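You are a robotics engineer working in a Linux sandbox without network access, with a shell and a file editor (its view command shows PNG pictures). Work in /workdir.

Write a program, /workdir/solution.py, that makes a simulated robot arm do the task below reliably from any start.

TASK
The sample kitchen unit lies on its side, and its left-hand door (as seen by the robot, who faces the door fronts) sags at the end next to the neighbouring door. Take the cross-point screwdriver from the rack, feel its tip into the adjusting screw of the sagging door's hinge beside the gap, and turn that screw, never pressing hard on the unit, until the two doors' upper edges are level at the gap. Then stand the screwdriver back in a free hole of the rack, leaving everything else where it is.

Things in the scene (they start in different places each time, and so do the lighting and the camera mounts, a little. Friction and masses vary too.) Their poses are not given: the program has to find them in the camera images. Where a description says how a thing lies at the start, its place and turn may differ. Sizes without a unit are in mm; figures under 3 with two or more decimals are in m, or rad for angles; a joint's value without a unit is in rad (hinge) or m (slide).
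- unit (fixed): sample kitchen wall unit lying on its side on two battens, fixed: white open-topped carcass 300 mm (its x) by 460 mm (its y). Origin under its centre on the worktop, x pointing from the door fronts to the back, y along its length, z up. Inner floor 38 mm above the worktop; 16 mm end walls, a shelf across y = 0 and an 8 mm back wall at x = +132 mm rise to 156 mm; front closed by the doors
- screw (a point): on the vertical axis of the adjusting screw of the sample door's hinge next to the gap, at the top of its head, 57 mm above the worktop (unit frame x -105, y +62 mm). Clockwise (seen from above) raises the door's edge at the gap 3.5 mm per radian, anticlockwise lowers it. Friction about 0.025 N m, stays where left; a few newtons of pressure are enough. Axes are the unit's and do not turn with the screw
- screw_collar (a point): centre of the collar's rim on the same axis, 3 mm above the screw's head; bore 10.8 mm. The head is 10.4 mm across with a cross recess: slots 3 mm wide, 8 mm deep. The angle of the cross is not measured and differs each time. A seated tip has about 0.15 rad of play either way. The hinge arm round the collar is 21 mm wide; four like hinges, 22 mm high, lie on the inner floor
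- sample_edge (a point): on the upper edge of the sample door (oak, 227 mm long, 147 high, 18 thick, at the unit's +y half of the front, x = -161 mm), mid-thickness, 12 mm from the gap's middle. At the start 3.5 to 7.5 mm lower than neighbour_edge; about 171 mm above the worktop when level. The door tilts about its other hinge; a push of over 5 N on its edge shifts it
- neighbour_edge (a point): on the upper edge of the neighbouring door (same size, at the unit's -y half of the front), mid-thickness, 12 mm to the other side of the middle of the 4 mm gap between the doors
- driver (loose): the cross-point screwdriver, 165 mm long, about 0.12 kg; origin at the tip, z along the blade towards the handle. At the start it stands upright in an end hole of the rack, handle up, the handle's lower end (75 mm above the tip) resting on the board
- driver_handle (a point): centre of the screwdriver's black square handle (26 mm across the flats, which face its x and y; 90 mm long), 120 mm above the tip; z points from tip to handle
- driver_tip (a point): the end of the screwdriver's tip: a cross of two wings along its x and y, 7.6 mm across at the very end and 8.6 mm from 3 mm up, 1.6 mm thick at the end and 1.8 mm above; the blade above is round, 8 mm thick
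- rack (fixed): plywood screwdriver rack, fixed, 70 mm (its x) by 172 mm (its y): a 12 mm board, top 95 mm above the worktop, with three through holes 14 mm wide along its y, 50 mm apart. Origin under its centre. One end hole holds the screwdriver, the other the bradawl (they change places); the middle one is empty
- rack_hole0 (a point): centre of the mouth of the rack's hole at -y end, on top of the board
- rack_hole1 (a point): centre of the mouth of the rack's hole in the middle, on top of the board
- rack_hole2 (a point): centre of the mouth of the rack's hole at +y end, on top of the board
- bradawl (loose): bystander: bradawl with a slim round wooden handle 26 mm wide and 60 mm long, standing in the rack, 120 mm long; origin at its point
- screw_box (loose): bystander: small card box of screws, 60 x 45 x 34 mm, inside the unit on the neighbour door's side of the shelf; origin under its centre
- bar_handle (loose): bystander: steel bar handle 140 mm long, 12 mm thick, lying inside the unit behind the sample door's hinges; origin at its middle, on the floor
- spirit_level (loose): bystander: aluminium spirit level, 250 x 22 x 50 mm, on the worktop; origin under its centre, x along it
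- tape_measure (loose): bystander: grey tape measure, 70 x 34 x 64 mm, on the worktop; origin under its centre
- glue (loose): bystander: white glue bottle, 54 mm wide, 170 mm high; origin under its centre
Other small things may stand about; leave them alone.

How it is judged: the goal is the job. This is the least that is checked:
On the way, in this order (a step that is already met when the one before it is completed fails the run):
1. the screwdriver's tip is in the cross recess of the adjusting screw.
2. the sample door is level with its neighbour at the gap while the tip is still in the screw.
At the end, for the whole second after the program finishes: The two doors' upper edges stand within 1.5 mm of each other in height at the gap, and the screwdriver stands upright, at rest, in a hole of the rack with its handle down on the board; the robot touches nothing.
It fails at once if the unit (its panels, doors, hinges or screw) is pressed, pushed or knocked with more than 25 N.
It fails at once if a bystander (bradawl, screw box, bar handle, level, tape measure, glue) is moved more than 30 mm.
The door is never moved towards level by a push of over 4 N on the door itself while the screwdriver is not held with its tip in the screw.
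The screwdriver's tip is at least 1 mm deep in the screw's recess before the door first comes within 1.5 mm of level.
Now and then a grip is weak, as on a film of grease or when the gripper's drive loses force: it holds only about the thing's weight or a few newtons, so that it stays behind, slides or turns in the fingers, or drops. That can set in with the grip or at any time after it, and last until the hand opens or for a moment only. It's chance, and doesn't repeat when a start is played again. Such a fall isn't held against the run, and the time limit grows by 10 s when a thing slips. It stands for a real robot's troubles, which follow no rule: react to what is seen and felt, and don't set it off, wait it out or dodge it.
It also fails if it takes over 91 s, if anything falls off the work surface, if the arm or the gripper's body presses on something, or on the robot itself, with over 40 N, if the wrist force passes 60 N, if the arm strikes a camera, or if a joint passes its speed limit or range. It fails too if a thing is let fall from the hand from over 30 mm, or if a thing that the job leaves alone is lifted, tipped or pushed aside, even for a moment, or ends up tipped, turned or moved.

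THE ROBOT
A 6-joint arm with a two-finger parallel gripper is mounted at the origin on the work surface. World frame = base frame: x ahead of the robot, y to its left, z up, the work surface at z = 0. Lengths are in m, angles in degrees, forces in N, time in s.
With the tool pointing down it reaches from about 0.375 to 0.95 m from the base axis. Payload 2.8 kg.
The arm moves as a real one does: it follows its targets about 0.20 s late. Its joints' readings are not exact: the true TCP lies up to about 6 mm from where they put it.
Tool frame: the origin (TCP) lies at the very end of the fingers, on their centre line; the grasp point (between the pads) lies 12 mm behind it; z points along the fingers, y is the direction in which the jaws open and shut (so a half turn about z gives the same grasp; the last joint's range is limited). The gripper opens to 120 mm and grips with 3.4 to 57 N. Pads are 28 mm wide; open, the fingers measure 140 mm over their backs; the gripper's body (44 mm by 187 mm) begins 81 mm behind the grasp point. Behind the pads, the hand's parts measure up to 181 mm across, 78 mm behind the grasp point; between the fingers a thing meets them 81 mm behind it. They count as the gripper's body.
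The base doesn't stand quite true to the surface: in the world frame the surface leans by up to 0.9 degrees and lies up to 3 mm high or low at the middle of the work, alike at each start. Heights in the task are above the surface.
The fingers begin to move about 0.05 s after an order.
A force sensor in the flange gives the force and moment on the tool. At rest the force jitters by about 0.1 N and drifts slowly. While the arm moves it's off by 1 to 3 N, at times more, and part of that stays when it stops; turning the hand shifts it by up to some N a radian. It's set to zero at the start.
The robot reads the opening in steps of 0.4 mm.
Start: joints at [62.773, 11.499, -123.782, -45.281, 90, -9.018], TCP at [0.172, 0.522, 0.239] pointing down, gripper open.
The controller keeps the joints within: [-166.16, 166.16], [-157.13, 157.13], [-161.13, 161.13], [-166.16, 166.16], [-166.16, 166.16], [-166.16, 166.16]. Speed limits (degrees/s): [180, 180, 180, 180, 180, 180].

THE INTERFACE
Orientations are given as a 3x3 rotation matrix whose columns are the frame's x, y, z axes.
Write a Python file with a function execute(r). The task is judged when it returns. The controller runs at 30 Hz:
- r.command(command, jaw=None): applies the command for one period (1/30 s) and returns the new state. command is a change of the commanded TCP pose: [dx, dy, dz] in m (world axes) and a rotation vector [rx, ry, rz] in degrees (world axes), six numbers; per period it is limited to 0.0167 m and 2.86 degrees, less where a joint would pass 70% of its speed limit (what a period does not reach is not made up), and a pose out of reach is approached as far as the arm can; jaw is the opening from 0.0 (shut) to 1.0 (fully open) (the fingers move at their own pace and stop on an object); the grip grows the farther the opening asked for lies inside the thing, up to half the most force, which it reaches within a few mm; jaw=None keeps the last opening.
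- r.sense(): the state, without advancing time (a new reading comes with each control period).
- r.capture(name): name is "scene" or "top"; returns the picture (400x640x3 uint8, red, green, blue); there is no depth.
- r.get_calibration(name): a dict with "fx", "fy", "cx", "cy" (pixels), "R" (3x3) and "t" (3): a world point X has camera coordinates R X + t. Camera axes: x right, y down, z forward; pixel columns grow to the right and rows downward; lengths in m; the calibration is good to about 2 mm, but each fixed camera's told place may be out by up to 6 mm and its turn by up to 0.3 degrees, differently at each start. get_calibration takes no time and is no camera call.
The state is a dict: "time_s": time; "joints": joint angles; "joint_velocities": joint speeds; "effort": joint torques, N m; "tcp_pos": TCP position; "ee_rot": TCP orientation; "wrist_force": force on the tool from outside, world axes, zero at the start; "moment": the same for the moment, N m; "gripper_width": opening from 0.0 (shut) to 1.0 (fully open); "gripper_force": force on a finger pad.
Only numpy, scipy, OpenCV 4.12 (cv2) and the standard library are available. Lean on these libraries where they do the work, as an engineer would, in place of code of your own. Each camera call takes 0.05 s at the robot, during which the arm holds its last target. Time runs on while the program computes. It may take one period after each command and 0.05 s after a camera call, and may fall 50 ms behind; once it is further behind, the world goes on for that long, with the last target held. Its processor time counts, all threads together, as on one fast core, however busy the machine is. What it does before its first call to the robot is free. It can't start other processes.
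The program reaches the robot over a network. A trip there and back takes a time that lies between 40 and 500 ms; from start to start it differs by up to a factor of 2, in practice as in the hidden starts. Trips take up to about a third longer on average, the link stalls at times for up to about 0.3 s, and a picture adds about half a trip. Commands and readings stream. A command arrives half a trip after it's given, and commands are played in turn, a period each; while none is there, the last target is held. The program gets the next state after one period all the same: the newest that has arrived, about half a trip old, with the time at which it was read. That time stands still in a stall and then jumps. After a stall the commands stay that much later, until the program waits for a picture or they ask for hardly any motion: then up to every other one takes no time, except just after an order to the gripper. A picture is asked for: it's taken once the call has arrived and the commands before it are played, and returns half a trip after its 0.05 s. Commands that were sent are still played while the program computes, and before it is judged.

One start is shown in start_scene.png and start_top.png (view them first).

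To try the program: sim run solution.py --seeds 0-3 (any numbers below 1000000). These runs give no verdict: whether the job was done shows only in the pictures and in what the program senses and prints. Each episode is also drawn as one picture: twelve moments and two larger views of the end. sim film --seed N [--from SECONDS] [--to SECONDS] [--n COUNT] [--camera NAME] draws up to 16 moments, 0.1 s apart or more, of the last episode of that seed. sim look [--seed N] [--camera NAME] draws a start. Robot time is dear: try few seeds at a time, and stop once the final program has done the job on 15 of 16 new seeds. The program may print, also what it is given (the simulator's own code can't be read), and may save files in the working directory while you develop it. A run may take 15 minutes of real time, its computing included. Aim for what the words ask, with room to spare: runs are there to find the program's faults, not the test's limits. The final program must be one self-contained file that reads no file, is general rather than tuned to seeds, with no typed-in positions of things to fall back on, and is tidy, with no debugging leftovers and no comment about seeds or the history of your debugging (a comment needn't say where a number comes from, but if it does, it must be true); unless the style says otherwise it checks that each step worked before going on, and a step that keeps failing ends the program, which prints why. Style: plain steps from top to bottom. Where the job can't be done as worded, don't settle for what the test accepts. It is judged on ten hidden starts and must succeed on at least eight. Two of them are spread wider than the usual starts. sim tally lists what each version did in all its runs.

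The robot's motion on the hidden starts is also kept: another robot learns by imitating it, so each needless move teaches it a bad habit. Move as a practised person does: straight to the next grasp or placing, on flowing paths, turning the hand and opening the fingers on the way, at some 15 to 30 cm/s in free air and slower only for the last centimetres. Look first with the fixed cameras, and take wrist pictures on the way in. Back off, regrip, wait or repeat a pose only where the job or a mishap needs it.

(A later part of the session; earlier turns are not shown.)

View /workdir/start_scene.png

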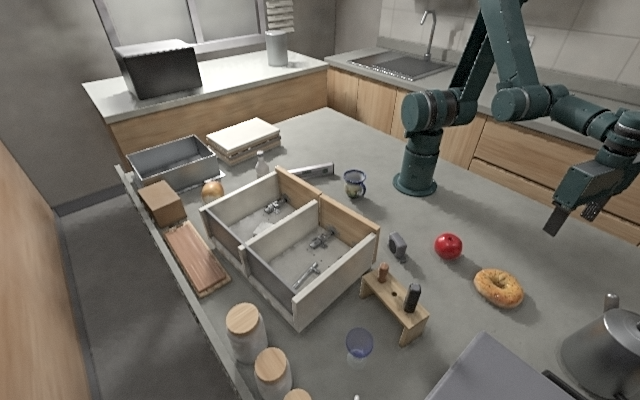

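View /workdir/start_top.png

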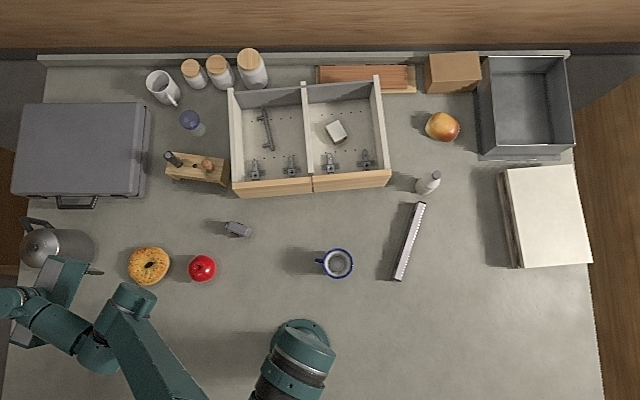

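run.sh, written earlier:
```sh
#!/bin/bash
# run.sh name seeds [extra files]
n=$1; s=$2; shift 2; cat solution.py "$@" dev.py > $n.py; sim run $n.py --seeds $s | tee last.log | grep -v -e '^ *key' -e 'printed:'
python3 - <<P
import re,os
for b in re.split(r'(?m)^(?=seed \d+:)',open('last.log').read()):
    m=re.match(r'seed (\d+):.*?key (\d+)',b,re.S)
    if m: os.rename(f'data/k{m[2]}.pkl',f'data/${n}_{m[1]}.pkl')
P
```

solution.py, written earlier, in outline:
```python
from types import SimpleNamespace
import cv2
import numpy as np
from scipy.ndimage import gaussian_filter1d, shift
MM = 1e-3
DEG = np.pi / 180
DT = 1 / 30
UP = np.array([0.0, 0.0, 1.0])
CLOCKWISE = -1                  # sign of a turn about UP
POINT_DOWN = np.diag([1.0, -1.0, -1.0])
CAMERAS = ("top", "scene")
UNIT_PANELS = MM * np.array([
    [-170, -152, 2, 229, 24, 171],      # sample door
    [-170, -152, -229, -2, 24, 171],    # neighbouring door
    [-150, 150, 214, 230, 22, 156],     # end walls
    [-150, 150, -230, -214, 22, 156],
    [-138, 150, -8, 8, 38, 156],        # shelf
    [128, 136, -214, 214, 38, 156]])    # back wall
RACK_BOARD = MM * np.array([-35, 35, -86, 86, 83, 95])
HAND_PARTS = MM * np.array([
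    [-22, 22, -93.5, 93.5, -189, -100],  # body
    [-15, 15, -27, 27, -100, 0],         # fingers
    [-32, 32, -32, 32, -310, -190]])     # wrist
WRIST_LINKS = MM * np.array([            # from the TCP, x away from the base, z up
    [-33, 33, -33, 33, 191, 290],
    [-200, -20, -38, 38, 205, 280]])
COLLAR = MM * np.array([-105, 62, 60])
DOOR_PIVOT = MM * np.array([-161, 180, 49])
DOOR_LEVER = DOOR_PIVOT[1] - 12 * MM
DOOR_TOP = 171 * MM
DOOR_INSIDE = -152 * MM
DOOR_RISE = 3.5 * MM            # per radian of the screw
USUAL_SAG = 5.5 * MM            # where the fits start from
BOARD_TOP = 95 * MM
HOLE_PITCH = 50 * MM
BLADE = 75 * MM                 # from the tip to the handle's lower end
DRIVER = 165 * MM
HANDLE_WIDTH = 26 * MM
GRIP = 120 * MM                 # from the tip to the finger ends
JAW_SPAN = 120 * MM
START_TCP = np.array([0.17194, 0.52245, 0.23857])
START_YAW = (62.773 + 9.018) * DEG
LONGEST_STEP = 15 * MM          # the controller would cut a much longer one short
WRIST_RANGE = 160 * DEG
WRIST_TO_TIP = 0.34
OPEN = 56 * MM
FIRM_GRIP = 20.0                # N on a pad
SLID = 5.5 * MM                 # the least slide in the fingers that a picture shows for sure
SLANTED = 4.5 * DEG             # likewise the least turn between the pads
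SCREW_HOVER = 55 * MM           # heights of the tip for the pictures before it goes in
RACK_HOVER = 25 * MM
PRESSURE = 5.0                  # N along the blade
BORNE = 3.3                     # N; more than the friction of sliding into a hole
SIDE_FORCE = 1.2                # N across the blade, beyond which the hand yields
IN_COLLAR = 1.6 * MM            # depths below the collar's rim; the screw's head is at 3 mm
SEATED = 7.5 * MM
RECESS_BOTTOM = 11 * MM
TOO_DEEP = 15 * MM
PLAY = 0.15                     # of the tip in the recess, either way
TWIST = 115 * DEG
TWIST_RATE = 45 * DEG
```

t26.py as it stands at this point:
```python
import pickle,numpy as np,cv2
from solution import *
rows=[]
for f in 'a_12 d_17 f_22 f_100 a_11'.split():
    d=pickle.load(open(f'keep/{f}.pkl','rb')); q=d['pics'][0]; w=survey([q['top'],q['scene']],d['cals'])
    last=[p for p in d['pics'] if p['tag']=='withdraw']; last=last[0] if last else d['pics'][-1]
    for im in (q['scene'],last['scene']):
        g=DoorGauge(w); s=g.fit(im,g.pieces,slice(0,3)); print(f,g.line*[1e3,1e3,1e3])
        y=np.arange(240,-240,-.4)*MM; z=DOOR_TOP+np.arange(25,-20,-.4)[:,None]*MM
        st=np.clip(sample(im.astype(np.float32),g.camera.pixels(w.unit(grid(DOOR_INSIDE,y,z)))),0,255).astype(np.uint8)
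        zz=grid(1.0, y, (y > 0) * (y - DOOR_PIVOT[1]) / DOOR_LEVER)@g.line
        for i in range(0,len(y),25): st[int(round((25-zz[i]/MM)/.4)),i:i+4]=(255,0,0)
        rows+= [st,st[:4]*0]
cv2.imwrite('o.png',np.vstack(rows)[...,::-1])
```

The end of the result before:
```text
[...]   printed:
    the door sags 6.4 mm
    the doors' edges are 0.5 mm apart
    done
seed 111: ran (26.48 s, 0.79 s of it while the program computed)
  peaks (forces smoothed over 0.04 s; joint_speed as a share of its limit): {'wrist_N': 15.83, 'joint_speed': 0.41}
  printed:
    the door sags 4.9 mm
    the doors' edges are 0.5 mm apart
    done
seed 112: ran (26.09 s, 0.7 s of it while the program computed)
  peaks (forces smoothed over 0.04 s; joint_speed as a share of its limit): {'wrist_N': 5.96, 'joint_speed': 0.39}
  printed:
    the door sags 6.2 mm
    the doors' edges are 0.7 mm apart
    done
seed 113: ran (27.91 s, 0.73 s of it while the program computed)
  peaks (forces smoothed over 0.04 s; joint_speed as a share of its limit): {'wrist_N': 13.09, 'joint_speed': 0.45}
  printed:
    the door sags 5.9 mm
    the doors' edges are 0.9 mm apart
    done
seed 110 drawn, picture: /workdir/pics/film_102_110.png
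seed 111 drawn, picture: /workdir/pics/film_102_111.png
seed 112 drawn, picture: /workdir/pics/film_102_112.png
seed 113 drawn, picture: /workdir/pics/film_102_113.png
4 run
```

```bash
cd /workdir && sim run solution.py --seeds 114-117
```

```text
seed 114: ran (28.32 s, 0.76 s of it while the program computed)
  peaks (forces smoothed over 0.04 s; joint_speed as a share of its limit): {'wrist_N': 7.94, 'joint_speed': 0.55}
  printed:
    the door sags 4.8 mm
    the doors' edges are 0.7 mm apart
    done
seed 115: ran (28.12 s, 0.87 s of it while the program computed)
  peaks (forces smoothed over 0.04 s; joint_speed as a share of its limit): {'wrist_N': 18.92, 'joint_speed': 0.49}
  printed:
    the door sags 6.6 mm
    the doors' edges are 0.0 mm apart
    done
seed 116: ran (26.22 s, 0.84 s of it while the program computed)
  peaks (forces smoothed over 0.04 s; joint_speed as a share of its limit): {'wrist_N': 13.83, 'joint_speed': 0.38}
  printed:
    the door sags 5.6 mm
    the doors' edges are 0.3 mm apart
    done
seed 117: ran (27.44 s, 0.8 s of it while the program computed)
  peaks (forces smoothed over 0.04 s; joint_speed as a share of its limit): {'wrist_N': 15.63, 'joint_speed': 0.4}
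  printed:
    the door sags 4.6 mm
    the doors' edges are 0.3 mm apart
    done
seed 114 drawn, picture: /workdir/pics/film_106_114.png
seed 115 drawn, picture: /workdir/pics/film_106_115.png
seed 116 drawn, picture: /workdir/pics/film_106_116.png
seed 117 drawn, picture: /workdir/pics/film_106_117.png
4 run
```

```bash
cd /workdir && sim run solution.py --seeds 118-121; sim tally | tail -4; grep -n -i 'seed\|DBG\|open(' solution.py
```

```text
seed 118: ran (28.09 s, 0.79 s of it while the program computed)
  peaks (forces smoothed over 0.04 s; joint_speed as a share of its limit): {'wrist_N': 14.1, 'joint_speed': 0.38}
  printed:
    the door sags 4.9 mm
    the doors' edges are 0.2 mm apart
    done
seed 119: ran (25.09 s, 0.83 s of it while the program computed)
  peaks (forces smoothed over 0.04 s; joint_speed as a share of its limit): {'wrist_N': 6.62, 'joint_speed': 0.37}
  printed:
    the door sags 1.8 mm
    the doors' edges are 0.8 mm apart
    done
seed 120: ran (26.59 s, 0.75 s of it while the program computed)
  peaks (forces smoothed over 0.04 s; joint_speed as a share of its limit): {'wrist_N': 13.09, 'joint_speed': 0.47}
  printed:
    the door sags 5.6 mm
    the doors' edges are 0.0 mm apart
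    done
seed 121: ran (26.26 s, 0.8 s of it while the program computed)
  peaks (forces smoothed over 0.04 s; joint_speed as a share of its limit): {'wrist_N': 11.08, 'joint_speed': 0.43}
  printed:
    the door sags 4.1 mm
    the doors' edges are 0.3 mm apart
    done
seed 118 drawn, picture: /workdir/pics/film_110_118.png
seed 119 drawn, picture: /workdir/pics/film_110_119.png
seed 120 drawn, picture: /workdir/pics/film_110_120.png
seed 121 drawn, picture: /workdir/pics/film_110_121.png
4 run
version 17, v.py: 6 runs, on seeds 15,20-24; peak wrist force 14 N, highest fall 0 mm, largest shift of a thing to be left alone 0 mm
version 18, solution.py: 6 runs, on seeds 100-105; peak wrist force 18 N, highest fall 0 mm, largest shift of a thing to be left alone 0 mm
version 19, v.py: 3 runs, on seeds 22,55,100; peak wrist force 12 N, highest fall 0 mm, largest shift of a thing to be left alone 0 mm
version 20, solution.py as it stands: 16 runs, on seeds 106-121; peak wrist force 19 N, highest fall 0 mm, largest shift of a thing to be left alone 0 mm
```

```bash
cd /workdir && cat run.sh; ./run.sh f3t 119 f3.py 2>&1 | tail -30; cp data/f3t_119.pkl keep/g_119.pkl; sed -i "s/for f in 'a_12 d_17 f_22 f_100 a_11'.split():/import sys\nfor f in sys.argv[1:]:/" t26.py; python3 t26.py g_119 f_100 c_6
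```

View /workdir/o.png

View /workdir/pics/film_110_119.png

```text
#!/bin/bash
# run.sh name seeds [extra files]
n=$1; s=$2; shift 2; cat solution_dbg.py "$@" dev.py > $n.py; sim run $n.py --seeds $s | tee last.log | grep -v -e '^ *key' -e 'printed:'
python3 - <<P
import re,os
for b in re.split(r'(?m)^(?=seed \d+:)',open('last.log').read()):
    m=re.match(r'seed (\d+):.*?key (\d+)',b,re.S)
    if m: os.rename(f'data/k{m[2]}.pkl',f'data/${n}_{m[1]}.pkl')
P
seed 119: ran (38.33 s, 0.66 s of it while the program computed)
  peaks (forces smoothed over 0.04 s; joint_speed as a share of its limit): {'wrist_N': 7.42, 'joint_speed': 0.37}
    survey [ 0.59  0.06 -0.  ] [0.42 0.41 0.  ] match 0.90 score 0.71
    the door sags 1.8 mm
       hand [0.5  2.18 0.67 0.42] 0.86
    grip t 5.3 width 25.8 force 28.3
       hand [ 1.61  2.49  0.65 -2.21] 0.82
       held z -0.5 x -1.3 tipx -1.3 score 0.57 tip 0.20
    touch t 11.6 [ 1.02  0.12 -2.79]
    drop t 13.7 [-0.49 -0.41 -7.56] yaw -60 cross -52 way -1 searched 0.0
    t 15.0 sag 0.00 seen -2.47 [  0.68  -0.4  -10.43] yaw 39 push 7.5 gf 28.4
    touch sag 2.69 [np.float64(4.518341560055784), np.float64(1.8322601568855241)]
       held z -0.1 x 0.2 tipx 0.5 score 0.65 tip 0.24
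    set down t 35.2 [  0.29   0.29 -74.62] searched 0.0 [-1.67 -1.24  6.89 -0.34  0.53  0.  ]
    stands 0.28
    the doors' edges are 0.7 mm apart
    done
seed 119 drawn, picture: /workdir/pics/film_111_119.png
1 run
g_119 [-2.41584395 -1.59855525  1.80352631]
g_119 [-2.3450468  -1.45788962  0.66918938]
f_100 [-0.8143977  -0.12866798  3.46623762]
f_100 [-0.82276746 -2.50048729 -0.78360606]
c_6 [-2.40618622 -0.40733834  3.67337388]
c_6 [-2.52095717 -1.84882632 -0.35225224]
```

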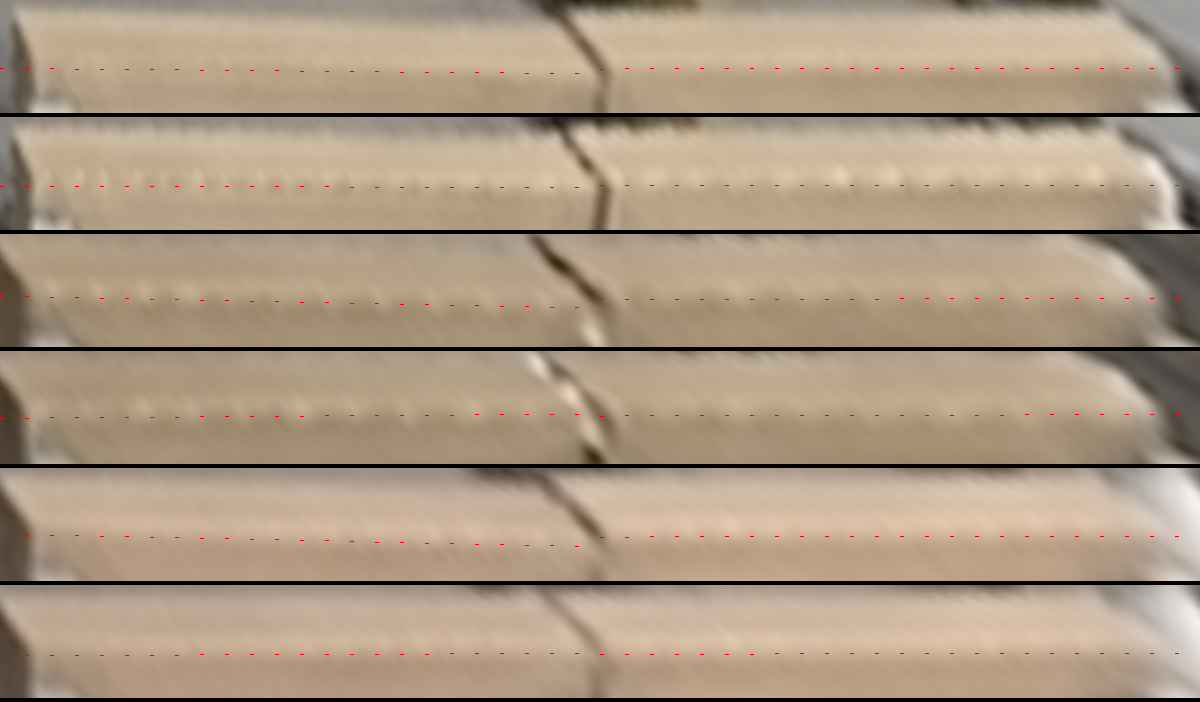

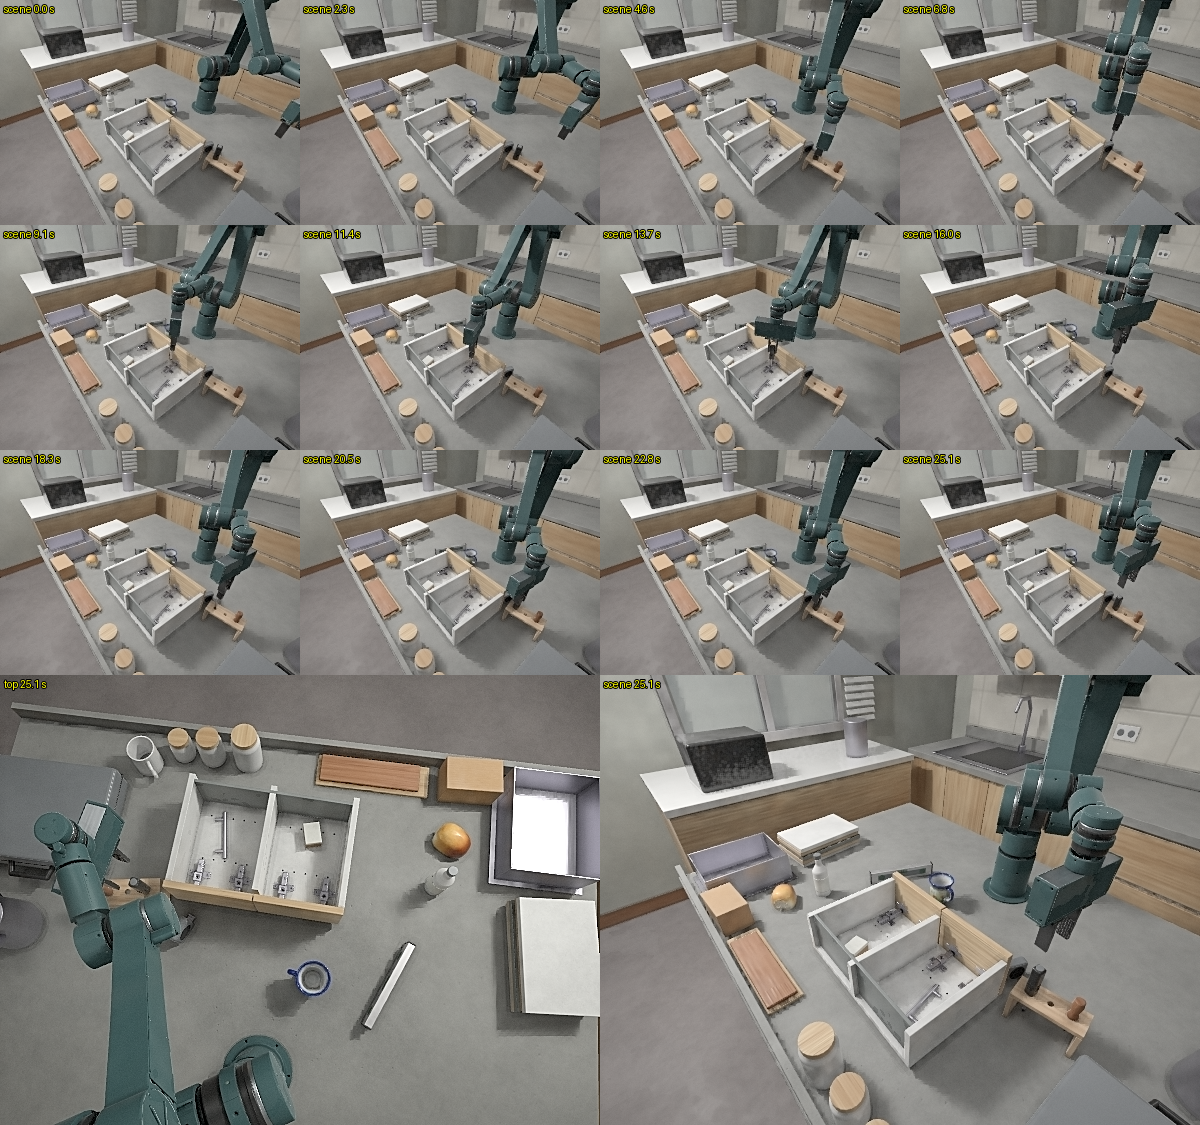

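```bash
cd /workdir && cat > t27.py <<'E'
import pickle,glob,numpy as np,cv2
from solution import *
D={}
for f in glob.glob('data/s*.pkl'):
    d=pickle.load(open(f,'rb'))
    if not D: print(type(d), d.keys() if hasattr(d,'keys') else len(d))
    D[f]=d
for f in 'c_6 d_15 d_16 d_17 g_119'.split():
    d=pickle.load(open(f'keep/{f}.pkl','rb')); L=d['log']
    t1=[q for q in d['pics'] if q['tag']=='level_door'][-1]['s']['time_s']
    M=[l for l in L if l['time_s']>t1 and l['tag'] in('level_door','hurry','__init__')]
    z=np.array([l['tcp_pos'][2] for l in M]);fz=np.array([l['wrist_force'][2] for l in M])
    from scipy.signal import find_peaks
    k=find_peaks(-z,prominence=.002)[0]; print(f,z[k]*1e3,[ (round(fz[i-8:i+8].max()-np.median(fz[i-40:i-15]),1)) for i in k])
E
python3 t27.py; ls *.py; cat cap*.py | head -30; sim look --help
```

```text
<class 'dict'> dict_keys(['scene', 'scene_cal', 'top', 'top_cal', 'top2', 'scene2'])
c_6 [290.5566479] [np.float64(4.5)]
d_15 [293.08197243] [np.float64(5.7)]
d_16 [291.74900418] [np.float64(4.2)]
d_17 [295.03340866] [np.float64(4.0)]
g_119 [290.19113033] [np.float64(4.9)]
arm.py
chk.py
dev.py
e1.py
e1m.py
e2.py
e2m.py
ed.py
f1.py
f1t.py
f2.py
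f2t.py
f3.py
f3t.py
f4.py
f4t.py
f5.py
grab.py
gt.py
kin.py
pl.py
plot.py
pt.py
solution.py
solution_dbg.py
t1.py
t10.py
t11.py
t12.py
t13.py
t14.py
t15.py
t16.py
t17.py
t18.py
t19.py
t2.py
t20.py
t21.py
t22.py
t23.py
t24.py
t25.py
t26.py
t27.py
t3.py
t4.py
t5.py
t6.py
t7.py
t8.py
t9.py
v.py
vis.py
usage: sim look [-h] [--seed SEED] [--camera CAMERA]

options:
  -h, --help       show this help message and exit
  --seed SEED
  --camera CAMERA
cat: 'cap*.py': No such file or directory
```

```bash
cd /workdir && cat grab.py; cat > t28.py <<'E'
import pickle,glob,numpy as np,cv2,re
from solution import *
import solution
out=[]
for f in sorted(glob.glob('data/s*.pkl'),key=lambda f:int(re.findall(r'\d+',f)[0])):
    d=pickle.load(open(f,'rb')); w=survey([d['top'],d['scene']],[d['top_cal'],d['scene_cal']]); out.append((f[5:-4],w,d['scene'],d['top']))
for f in 'g_119'.split():
    d=pickle.load(open(f'keep/{f}.pkl','rb')); q=d['pics'][0]; w=survey([q['top'],q['scene']],d['cals']); out.append(('s119',w,q['scene'],q['top']))
for f in 'a_1 a_2 a_3 a_4 a_7 a_8 a_10 a_11 b_9 c_13 a_6 c_6 d_15 d_16 e_15 e_20 e_21 e_22 e_23 e_24 f_22 f_55 f_100 g_119'.split():
    d=pickle.load(open(f'keep/{f}.pkl','rb')); q=d['pics'][0]; w=survey([q['top'],q['scene']],d['cals'])
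    last=[p for p in d['pics'] if p['tag']=='withdraw']; last=last[0] if last else d['pics'][-1]
    out.append((f+'S',w,q['scene'],q['top'])); out.append((f+'E',w,last['scene'],None))
pickle.dump(out,open('data/G.pkl','wb'))
E
python3 t28.py
cat > t29.py <<'E'
import pickle,numpy as np,cv2
from solution import *
G=pickle.load(open('data/G.pkl','rb')); rows=[]
R=[]
for n,w,im,top in G[:50]:
    g=DoorGauge(w); s=g.fit(im,g.pieces,slice(0,3))
    y=g.pieces; zz=grid(1.0, y, (y > 0) * (y - DOOR_PIVOT[1]) / DOOR_LEVER)@g.line
    grey=cv2.cvtColor(im.astype(np.float32),cv2.COLOR_RGB2GRAY)
    v=[sample(grey,g.camera.pixels(w.unit(grid(DOOR_INSIDE,y,DOOR_TOP+zz+k*MM)))) for k in(3,-3)]; c=(v[0]-v[1]).mean(1)
    R.append((min(np.median(c[:20]),np.median(c[20:])),n,s*1e3,g.line[0]*1e3,w,im))
R.sort(key=lambda r:r[0])
print([(r[1],round(float(r[0])),round(float(r[2]),1),round(float(r[3]),1)) for r in R])
for c,n,s,h,w,im in R[:9]:
    y=np.arange(240,-240,-.4)*MM; z=DOOR_TOP+np.arange(20,-40,-.5)[:,None]*MM
    st=np.clip(sample(im.astype(np.float32),w.cameras[1].pixels(w.unit(grid(-.170,y,z)))),0,255).astype(np.uint8)
    cv2.putText(st,n,(100,110),0,.6,(255,0,0)); rows+=[st,st[:3]*0]
cv2.imwrite('o.png',np.vstack(rows)[...,::-1])
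E
python3 t29.py
```

View /workdir/o.png

```text
import numpy as np, cv2, pickle, os, glob
def execute(r):
    d={}
    s=r.sense()
    for n in ("scene","top"):
        d[n]=r.capture(n); d[n+"_cal"]=r.get_calibration(n)
    d["top2"]=r.capture("top"); d["scene2"]=r.capture("scene")
    k=int(abs(d["top_cal"]["t"][0])*1e7)%100000
    print("key",k)
    pickle.dump(d,open("data/g%d.pkl"%k,"wb"))
[('s119', 13, 1.8, -2.4), ('s100', 18, 3.5, -1.0), ('s45', 22, 5.5, -2.3), ('s6', 23, 3.5, -2.4), ('s40', 24, 4.2, -1.8), ('s51', 26, 4.2, -1.8), ('s37', 28, 5.4, -1.2), ('s34', 29, 4.4, -0.9), ('s47', 31, 3.5, -2.3), ('s17', 35, 6.4, -2.0), ('s52', 35, 5.4, -1.3), ('s33', 39, 4.9, -0.9), ('s0', 42, 5.4, -0.9), ('s2', 46, 5.6, -1.5), ('s1', 46, 5.5, -0.6), ('s7', 48, 5.8, -0.8), ('s39', 53, 5.4, -0.9), ('s31', 54, 4.7, -1.5), ('s48', 54, 5.1, -1.2), ('s43', 55, 5.2, -0.8), ('s36', 58, 5.1, -1.1), ('s10', 58, 5.2, -1.6), ('s35', 59, 6.3, -0.8), ('s32', 60, 5.3, -1.3), ('s4', 61, 4.9, -1.4), ('s57', 61, 5.2, -1.1), ('s46', 61, 4.0, -1.2), ('s8', 61, 4.5, -1.2), ('s15', 61, 4.8, -0.8), ('s41', 62, 4.3, -1.0), ('s55', 64, 5.8, -0.8), ('s53', 64, 3.8, -1.5), ('s50', 64, 6.2, -1.2), ('s12', 66, 5.4, -0.8), ('s13', 67, 6.8, -0.8), ('s59', 68, 5.8, -1.4), ('s54', 69, 4.6, -0.9), ('s56', 70, 5.3, -0.7), ('s49', 70, 4.5, -1.4), ('s44', 71, 6.6, -1.3), ('s11', 71, 6.5, -1.5), ('s3', 72, 6.5, -1.4), ('s58', 75, 4.2, -1.0), ('s16', 75, 4.8, -0.6), ('s5', 75, 6.8, -0.6), ('s42', 81, 6.9, -0.4), ('s14', 82, 5.2, -0.0), ('s30', 83, 5.2, -0.1), ('s38', 85, 3.6, -0.6), ('s9', 88, 5.7, -0.5)]
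```

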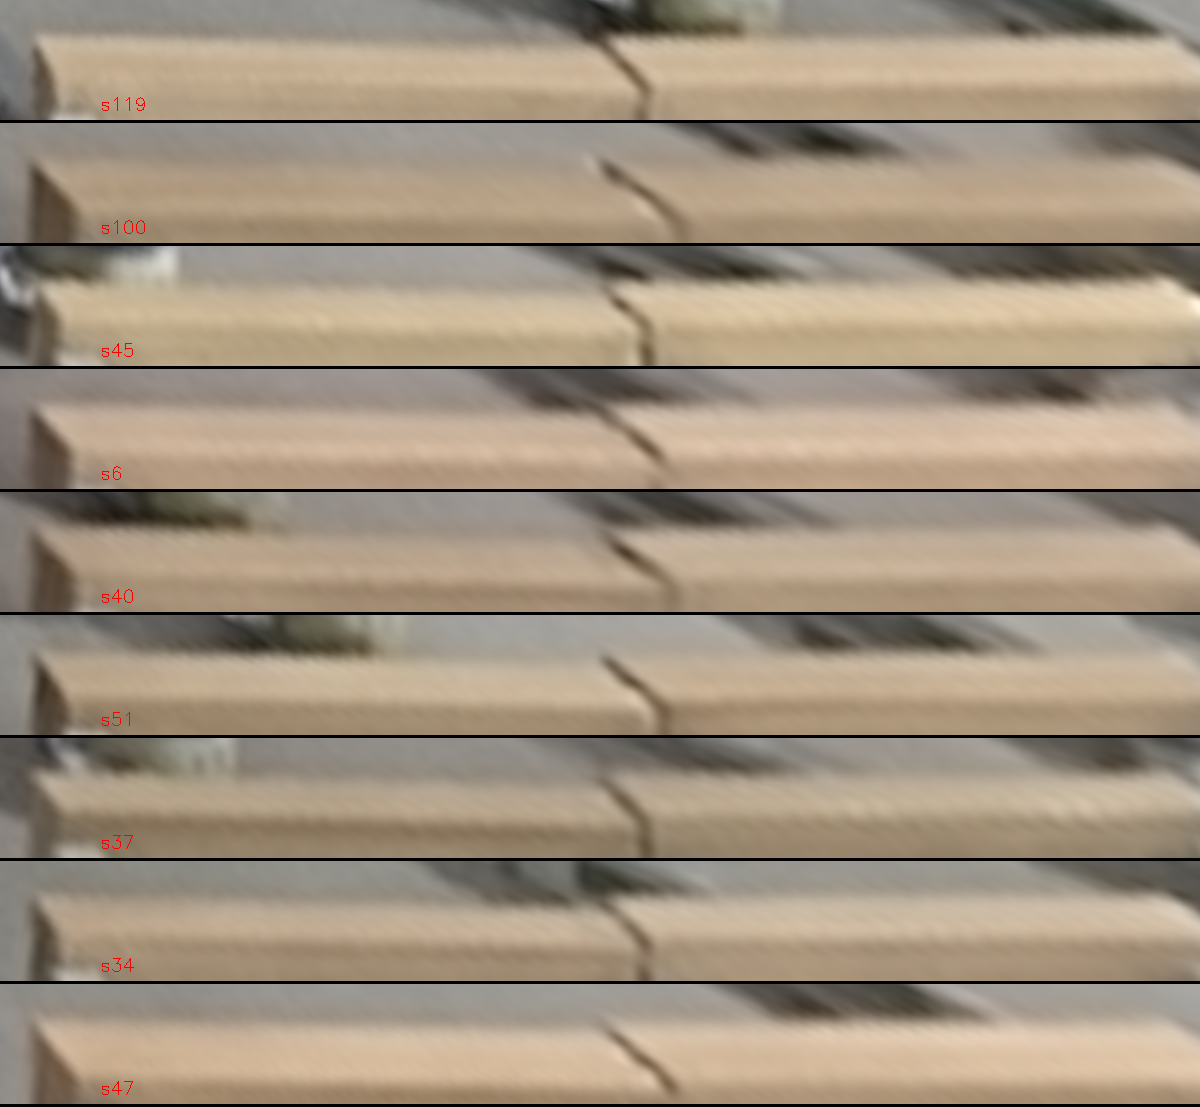

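```bash
cd /workdir && cat > t30.py <<'E'
import pickle,numpy as np,cv2
from solution import *
np.set_printoptions(precision=2,suppress=True,linewidth=220)
G=pickle.load(open('data/G.pkl','rb'))
y=np.r_[-214:-14, 14:214].reshape(-1, 10) * MM
terms = grid(1.0, y, (y > 0) * (y - DOOR_PIVOT[1]) / DOOR_LEVER); A=terms.mean(1)
def fit(w,ch,x,blur=2,cut=.6,sc=.6):
    line=np.array([0,0,USUAL_SAG]); step=.25*MM; rise=np.arange(-56,57)*step; cam=w.cameras[1]
    for _ in range(4):
        z = DOOR_TOP + (terms @ line).reshape(-1, 1) + rise
        strip = sample(ch, cam.pixels(w.unit(grid(x, y.reshape(-1, 1), z))))
        slope = gaussian_filter1d(strip.reshape(*y.shape, -1).mean(1), blur * MM / step, order=1)
        slope *= np.abs(rise) < 7 * MM
        peak = slope.max(1) + 1e-6
        crest = np.maximum(slope - cut * peak[:, None], 0)
        seen = crest @ rise / (crest.sum(1) + 1e-9)
        ww = clarity = np.minimum(peak / np.median(peak), 1)
        for _ in range(8):
            change = np.linalg.lstsq(A * ww[:, None], seen * ww, rcond=None)[0]
            ww = clarity / np.hypot(1, (seen - A @ change) / (sc * MM))
        line += change
    return line[2]*1e3,min(np.median(peak[:20]),np.median(peak[20:]))*4,np.median(np.abs(seen-A@change))*1e3
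if __name__=='__main__':
  T=[]
  for n,w,im,top in G:
    f=im.astype(np.float32); r,g,b=cv2.split(f); grey=cv2.cvtColor(f,cv2.COLOR_RGB2GRAY); l=(f/255)**2.2*255; lr,lg,lb=cv2.split(l)
    s,c,res=fit(w,grey,DOOR_INSIDE)
    o=[fit(w,ch,-.170)[0] for ch in (b-r,lb-lr,(b-r)/(r+g+b+30),b-(r+g)/2,-grey,b-r-.15*grey)]
    T.append([c,res,s]+o)
  T=np.array(T)
  for i in list(np.argsort(T[:50,0]))+list(range(50,len(G))): print('%7s'%G[i][0],T[i])
  good=T[:,0]>np.sort(T[:50,0])[14]; d=T[good,3:]-T[good,2:3]; print(d.mean(0),d.std(0),np.abs(d).max(0))
E
python3 t30.py
```

```text
   s119 [2.61 0.28 1.8  3.99 5.3  5.7  4.01 5.78 5.01]
   s100 [2.98 0.24 3.49 5.09 4.7  8.2  4.99 6.9  5.3 ]
    s45 [3.57 0.27 5.47 6.96 6.13 7.74 7.27 6.5  6.58]
     s6 [3.68 0.29 3.49 3.98 4.16 5.66 3.92 5.1  4.36]
    s40 [ 3.83  0.15  4.15  6.42  6.67 11.05  5.9   8.01  7.09]
    s51 [4.24 0.27 4.24 5.03 4.89 8.55 5.15 6.33 5.52]
    s37 [ 4.67  0.22  5.35  6.28  5.87 10.62  6.25  6.77  6.52]
    s34 [4.71 0.15 4.45 5.36 5.38 4.22 5.18 4.98 5.31]
    s47 [5.11 0.22 3.45 4.86 4.08 3.74 4.46 3.77 4.3 ]
    s52 [5.69 0.12 5.39 5.77 5.79 8.83 5.73 6.46 6.13]
    s17 [ 5.7   0.24  6.37  7.14  6.13 10.12  7.09  6.88  6.66]
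    s33 [6.28 0.24 4.92 5.52 5.24 5.87 5.45 5.55 5.65]
     s0 [6.73 0.11 5.4  5.22 5.42 0.05 5.63 4.36 4.63]
     s1 [ 7.47  0.16  5.48  6.37  5.12 14.01  6.17  4.9   5.57]
     s2 [ 7.47  0.14  5.57  6.98  5.88 11.9   7.26  6.5   6.05]
     s7 [7.81 0.12 5.8  6.68 6.16 5.69 6.78 6.22 6.41]
    s39 [ 8.55  0.11  5.41  4.87  4.97 19.8   4.91  4.35  4.66]
    s31 [8.64 0.14 4.7  4.46 4.04 4.7  4.67 4.38 4.29]
    s43 [ 8.83  0.21  5.23  5.67  5.18 11.07  5.71  6.23  5.58]
    s48 [ 8.84  0.13  5.12  5.51  5.8  13.28  5.77  7.17  6.4 ]
    s36 [ 9.38  0.17  5.14  5.38  4.59 13.12  5.54  5.07  5.44]
    s10 [9.42 0.14 5.17 5.15 4.84 5.65 5.34 5.33 5.15]
    s35 [ 9.5   0.16  6.29  9.53  6.03 27.4  10.1   6.13  6.55]
    s32 [9.64 0.26 5.32 5.   5.12 3.36 5.29 4.76 5.3 ]
    s57 [ 9.76  0.09  5.15  6.45  4.45 12.64  6.56  4.91  5.98]
    s46 [9.81 0.13 4.02 4.34 4.02 6.25 4.26 4.06 4.15]
     s4 [ 9.83  0.07  4.85  5.67  4.42 11.    5.59  4.76  5.14]
     s8 [9.84 0.1  4.45 3.98 4.23 5.55 4.07 4.92 4.62]
    s15 [9.92 0.14 4.82 4.33 4.68 0.48 4.38 4.04 4.16]
    s41 [9.98 0.22 4.34 4.13 3.98 5.06 4.11 3.33 4.08]
    s55 [10.22  0.07  5.82  5.65  5.59  9.71  5.86  5.11  5.49]
    s53 [10.34  0.21  3.78  5.82  4.96 11.63  5.72  5.5   5.54]
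    s50 [10.34  0.12  6.21  6.35  6.16 10.16  6.22  6.41  6.38]
    s12 [10.7   0.08  5.36  4.5   6.49 -8.81  4.2   7.76  6.54]
    s13 [10.83  0.22  6.84  7.58  6.89  8.35  7.87  6.92  7.01]
    s59 [10.98  0.09  5.83  5.44  5.58  2.64  5.45  5.7   5.64]
    s54 [11.12  0.11  4.6   4.74  5.    4.71  4.77  4.99  4.97]
    s56 [11.3   0.18  5.29  5.62  4.97 10.76  5.52  4.56  5.13]
    s49 [11.31  0.23  4.49  4.59  3.48 14.34  4.6   3.48  3.54]
    s44 [11.55  0.16  6.56  5.46  6.63  3.64  5.66  6.33  6.07]
    s11 [11.56  0.21  6.48  5.67  6.39 -6.94  5.14  6.3   6.17]
     s3 [11.77  0.12  6.55  7.45  6.73 10.56  7.61  6.78  7.38]
    s16 [12.12  0.09  4.81  4.72  4.4   5.46  4.65  4.79  4.48]
    s58 [12.13  0.09  4.18  6.34  5.02  0.98  5.73  5.72  5.41]
     s5 [12.22  0.11  6.75  8.13  7.49 12.59  8.93  7.67  7.7 ]
    s42 [13.14  0.12  6.91  7.34  6.36 12.98  7.2   7.11  7.  ]
    s30 [13.37  0.14  5.17  5.21  7.02  0.72  5.08  7.74  7.45]
    s14 [13.42  0.12  5.21  7.07  6.04 10.71  7.13  5.88  6.17]
    s38 [13.72  0.17  3.59  2.91  4.4  -4.24  3.03  3.09  3.09]
     s9 [14.18  0.12  5.68  6.11  6.08  6.6   5.98  5.74  6.07]
   a_1S [ 7.52  0.13  5.65  6.08  4.84 12.41  5.89  5.04  5.28]
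   a_1E [ 8.6   0.15  0.53  1.08  0.55 11.65  0.98  0.58  0.9 ]
   a_2S [ 7.54  0.12  5.63  6.58  5.99 12.2   7.17  6.56  6.22]
   a_2E [ 7.86  0.21 -0.53  0.34 -0.66  7.47  0.49  0.16 -0.45]
   a_3S [11.77  0.09  6.5   6.95  6.39 10.67  6.99  6.7   7.12]
   a_3E [11.82  0.16 -0.2   0.93  0.42  6.72  1.07  0.39  1.05]
   a_4S [10.07  0.07  4.75  5.41  4.58  9.46  5.39  5.35  5.04]
   a_4E [9.87 0.07 0.39 1.48 0.09 6.47 1.39 0.55 0.92]
   a_7S [7.77 0.15 5.75 6.73 5.99 7.13 6.64 6.11 6.3 ]
   a_7E [7.68 0.19 0.18 1.11 0.5  3.8  0.96 0.56 0.76]
   a_8S [9.91 0.11 4.42 4.01 4.07 4.03 4.   4.94 4.46]
   a_8E [ 9.61  0.09  0.09 -0.11 -0.2   0.17 -0.25  0.4   0.26]
  a_10S [9.43 0.15 5.15 5.33 4.88 5.45 5.44 5.22 5.07]
  a_10E [ 8.96  0.14 -0.52 -0.05 -0.8   4.83 -0.04 -0.15 -0.37]
  a_11S [11.69  0.16  6.52  5.83  6.32 -7.18  5.07  6.19  6.15]
  a_11E [11.77  0.2  -0.4  -0.5  -0.43  6.15 -0.23 -0.34 -0.54]
   b_9S [14.11  0.12  5.61  6.48  6.    7.    6.79  5.85  6.06]
   b_9E [13.64  0.17 -0.59  0.46 -0.26  9.36  0.64 -0.45 -0.36]
  c_13S [10.78  0.21  6.68  7.44  6.72  4.88  7.45  6.88  6.86]
  c_13E [ 9.97  0.19 -0.65  0.82 -0.62 12.93  0.59 -0.52 -0.69]
   a_6S [3.78 0.27 3.67 3.28 3.71 5.91 3.12 4.65 3.73]
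   a_6E [ 3.59  0.24  0.58  1.22  1.12 14.42  1.43  1.59  1.13]
   c_6S [3.78 0.27 3.67 3.28 3.71 5.91 3.12 4.65 3.73]
   c_6E [ 3.57  0.23 -0.35  1.08  0.19 13.58  0.92  0.42  0.35]
  d_15S [10.29  0.16  4.99  4.38  5.12 -0.14  4.7   4.27  4.62]
  d_15E [ 9.71  0.15  1.64  1.05  1.39 15.06  1.32  0.79  0.95]
  d_16S [11.99  0.11  4.79  5.03  4.45  1.49  4.76  5.12  4.67]
  d_16E [12.09  0.13 -0.06 -0.32 -0.46  5.03 -0.17  0.21 -0.79]
  e_15S [10.29  0.16  4.99  4.38  5.12 -0.14  4.7   4.27  4.62]
  e_15E [10.05  0.18 -0.55 -0.46 -0.07 11.39 -0.54 -0.87 -0.56]
  e_20S [11.07  0.1   5.45  6.28  5.55  5.29  6.22  6.77  6.54]
  e_20E [10.33  0.11 -0.57 -0.31 -0.95  0.14 -0.39  0.1  -0.18]
  e_21S [8.68 0.14 5.51 6.04 5.47 5.96 6.41 6.5  5.79]
  e_21E [ 8.73  0.16 -0.09  1.74  0.55  6.14  1.78  1.36  1.12]
  e_22S [4.33 0.18 5.58 4.69 5.78 1.33 4.65 5.03 5.03]
  e_22E [ 4.3   0.2   2.31  2.08  2.92 23.71  2.31  2.36  2.33]
  e_23S [6.57 0.13 5.3  5.75 5.79 6.52 5.55 6.35 5.81]
  e_23E [6.47 0.09 0.21 1.29 1.04 1.82 0.96 1.06 1.17]
  e_24S [10.2   0.12  5.5   4.66  4.83  3.11  4.74  4.09  4.54]
  e_24E [10.11  0.13 -0.21 -0.73 -0.66  5.16 -0.68 -1.26 -1.22]
  f_22S [4.33 0.18 5.58 4.69 5.78 1.33 4.65 5.03 5.03]
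  f_22E [ 3.96  0.16 -0.86 -0.4   0.09 18.73 -0.37 -0.76 -0.5 ]
  f_55S [10.18  0.07  5.81  5.36  5.47  1.35  5.11  5.18  5.22]
  f_55E [ 9.95  0.09  0.1   0.1   0.27  7.17  0.29 -0.19 -0.15]
 f_100S [3.22 0.59 3.47 5.34 4.81 7.08 5.19 6.96 5.45]
 f_100E [ 3.06  0.57 -0.78  1.86  0.54  5.62  1.89  2.08  1.48]
 g_119S [2.61 0.28 1.8  3.99 5.3  5.7  4.01 5.78 5.01]
 g_119E [3.01 0.5  0.67 2.58 3.76 4.65 2.63 4.06 3.41]
[0.34 0.01 2.7  0.38 0.16 0.18] [0.82 0.5  6.36 0.88 0.79 0.65] [ 3.25  1.85 21.11  3.82  2.57  2.28]
```

```bash
cd /workdir && cat > t31.py <<'E'
from t30 import *
def fit2(w,im,gam=2.2,blur=2,cut=.6,sc=.6,mode=0,sp=1e9,bgw=0,x=-.170):
    line=np.array([0,0,USUAL_SAG]); step=.25*MM; rise=np.arange(-56,57)*step; cam=w.cameras[1]; L=(im.astype(np.float32)/255)**gam
    for _ in range(4):
        z = DOOR_TOP + (terms @ line).reshape(-1, 1) + rise
        strip = sample(L, cam.pixels(w.unit(grid(x, y.reshape(-1, 1), z)))).reshape(*y.shape,-1,3).mean(1)
        fg=strip[:,(rise<-4*MM)&(rise>-8*MM)].mean(1); bg=strip[:,(rise>4*MM)&(rise<8*MM)].mean(1)
        if mode==0: p=strip@[-1,0,1]
        elif mode==1: p=np.einsum('ijk,ik->ij',strip,(bg-fg)/np.linalg.norm(bg-fg,axis=1,keepdims=True))
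        elif mode==2: m=np.median(bg,0); p=strip@[-1,0,m[0]/m[2]]
        elif mode==3: p=strip@[-1,0,.7]
        elif mode==4: p=strip@[-1,.4,.6]
        elif mode==5: p=strip@[-1,0,0]
        elif mode==6: p=strip@[.3,.59,.11]
        slope = gaussian_filter1d(p, blur * MM / step, order=1)
        slope *= np.abs(rise) < 7 * MM
        peak = slope.max(1) + 1e-9
        crest = np.maximum(slope - cut * peak[:, None], 0)
        seen = crest @ rise / (crest.sum(1) + 1e-12)
        clarity = np.minimum(peak / np.median(peak), 1)
        if bgw: clarity=clarity/np.hypot(1,np.log((bg.sum(1)+.03)/(np.percentile(bg.sum(1),60)+.03))/bgw)
        ww=clarity
        for _ in range(8):
            change = np.linalg.lstsq(np.vstack([A * ww[:, None],[0,1/sp,0]]), np.r_[seen * ww,-line[1]/sp], rcond=None)[0]
            ww = clarity / np.hypot(1, (seen - A @ change) / (sc * MM))
        line += change
    return line[2]*1e3
I=np.array([fit(w,cv2.cvtColor(im.astype(np.float32),cv2.COLOR_RGB2GRAY),DOOR_INSIDE) for n,w,im,t in G]); good=I[:,1]>7; low=list(np.argsort(I[:50,1])[:9])+[i for i,g in enumerate(G) if g[0] in('c_6E','f_22E','f_100E','g_119E')]
print([G[i][0] for i in low]); print(I[low,0])
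for k in [{},dict(mode=1),dict(mode=2),dict(mode=3),dict(mode=4),dict(mode=5),dict(gam=1.7),dict(gam=2.8),dict(blur=1),dict(blur=3),dict(sc=.3),dict(sc=2),dict(sp=3),dict(sp=1),dict(bgw=.3),dict(bgw=.3,sp=3),dict(bgw=.3,mode=3),dict(bgw=.3,mode=3,sp=3),dict(mode=6,x=DOOR_INSIDE)]:
    o=np.array([fit2(w,im,**k) for n,w,im,t in G]); d=(o-I[:,0])[good]; print('%-36s %.2f %.2f %.2f'%(k,d.mean(),d.std(),np.abs(d).max()),o[low])
E
python3 t31.py
```

```text
['s119', 's100', 's45', 's6', 's40', 's51', 's37', 's34', 's47', 'c_6E', 'f_22E', 'f_100E', 'g_119E']
[ 1.8   3.49  5.47  3.49  4.15  4.24  5.35  4.45  3.45 -0.35 -0.86 -0.78  0.67]
{}                                   0.00 0.50 1.85 [5.3  4.7  6.13 4.16 6.67 4.89 5.87 5.38 4.08 0.19 0.09 0.54 3.76]
{'mode': 1}                          -0.01 0.65 2.26 [ 5.58  6.49  5.89  4.76  7.33  5.77  5.85  5.24  3.78  0.15 -0.38  1.51  3.97]
{'mode': 2}                          0.14 3.01 13.05 [ 0.94  3.34  4.12  3.5   0.11 -1.45  6.09  7.45  5.39 -0.05  0.88 -1.17 -0.23]
{'mode': 3}                          -0.02 0.55 2.03 [ 5.54  5.65  5.97  4.53  7.17  5.32  5.92  5.27  3.88  0.17 -0.18  1.19  3.95]
{'mode': 4}                          -0.01 0.50 1.76 [5.26 4.75 6.06 4.18 6.89 4.78 5.84 5.45 4.22 0.17 0.11 0.54 3.68]
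{'mode': 5}                          0.01 0.63 2.21 [ 5.59  6.38  5.88  4.7   7.36  5.67  5.87  5.26  3.81  0.17 -0.32  1.6   3.97]
{'gam': 1.7}                         0.06 0.48 1.75 [4.99 4.68 6.28 3.96 6.57 4.76 6.01 5.47 4.28 0.2  0.01 0.7  3.43]
{'gam': 2.8}                         -0.08 0.54 1.81 [5.49 4.86 5.9  4.18 6.59 4.92 5.7  5.3  3.92 0.23 0.26 0.48 3.93]
{'blur': 1}                          0.02 0.53 1.76 [5.47 4.91 6.19 4.28 6.89 4.96 5.96 5.37 4.06 0.25 0.07 0.57 3.88]
{'blur': 3}                          -0.04 0.48 1.57 [5.12 4.64 6.06 4.   6.4  4.84 5.8  5.43 4.1  0.2  0.15 0.57 3.62]
{'sc': 0.3}                          0.00 0.52 1.65 [5.28 4.79 6.16 4.34 6.66 4.92 5.8  5.41 4.06 0.29 0.2  0.5  3.74]
{'sc': 2}                            -0.02 0.46 1.21 [5.31 4.58 6.05 3.9  6.63 4.85 5.97 5.32 4.09 0.11 0.04 0.62 3.66]
{'sp': 3}                            0.00 0.52 1.87 [5.29 4.77 6.24 4.18 6.63 4.89 5.86 5.49 4.08 0.23 0.15 0.58 3.75]
{'sp': 1}                            0.01 0.55 1.87 [5.27 4.81 6.39 4.21 6.54 4.89 5.86 5.83 4.08 0.29 0.24 0.65 3.73]
 ** On entry to DLASCL parameter number  4 had an illegal value
 ** On entry to DLASCL parameter number  4 had an illegal value
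/workdir/t31.py:21: RuntimeWarning: invalid value encountered in log
  if bgw: clarity=clarity/np.hypot(1,np.log((bg.sum(1)+.03)/(np.percentile(bg.sum(1),60)+.03))/bgw)
Traceback (most recent call last):
  File "/workdir/t31.py", line 31, in <module>
    o=np.array([fit2(w,im,**k) for n,w,im,t in G]); d=(o-I[:,0])[good]; print('%-36s %.2f %.2f %.2f'%(k,d.mean(),d.std(),np.abs(d).max()),o[low])
                ~~~~^^^^^^^^^^
  File "/workdir/t31.py", line 24, in fit2
    change = np.linalg.lstsq(np.vstack([A * ww[:, None],[0,1/sp,0]]), np.r_[seen * ww,-line[1]/sp], rcond=None)[0]
             ~~~~~~~~~~~~~~~^^^^^^^^^^^^^^^^^^^^^^^^^^^^^^^^^^^^^^^^^^^^^^^^^^^^^^^^^^^^^^^^^^^^^^^^^^^^^^^^^^^
numpy.linalg.LinAlgError: SVD did not converge in Linear Least Squares
```

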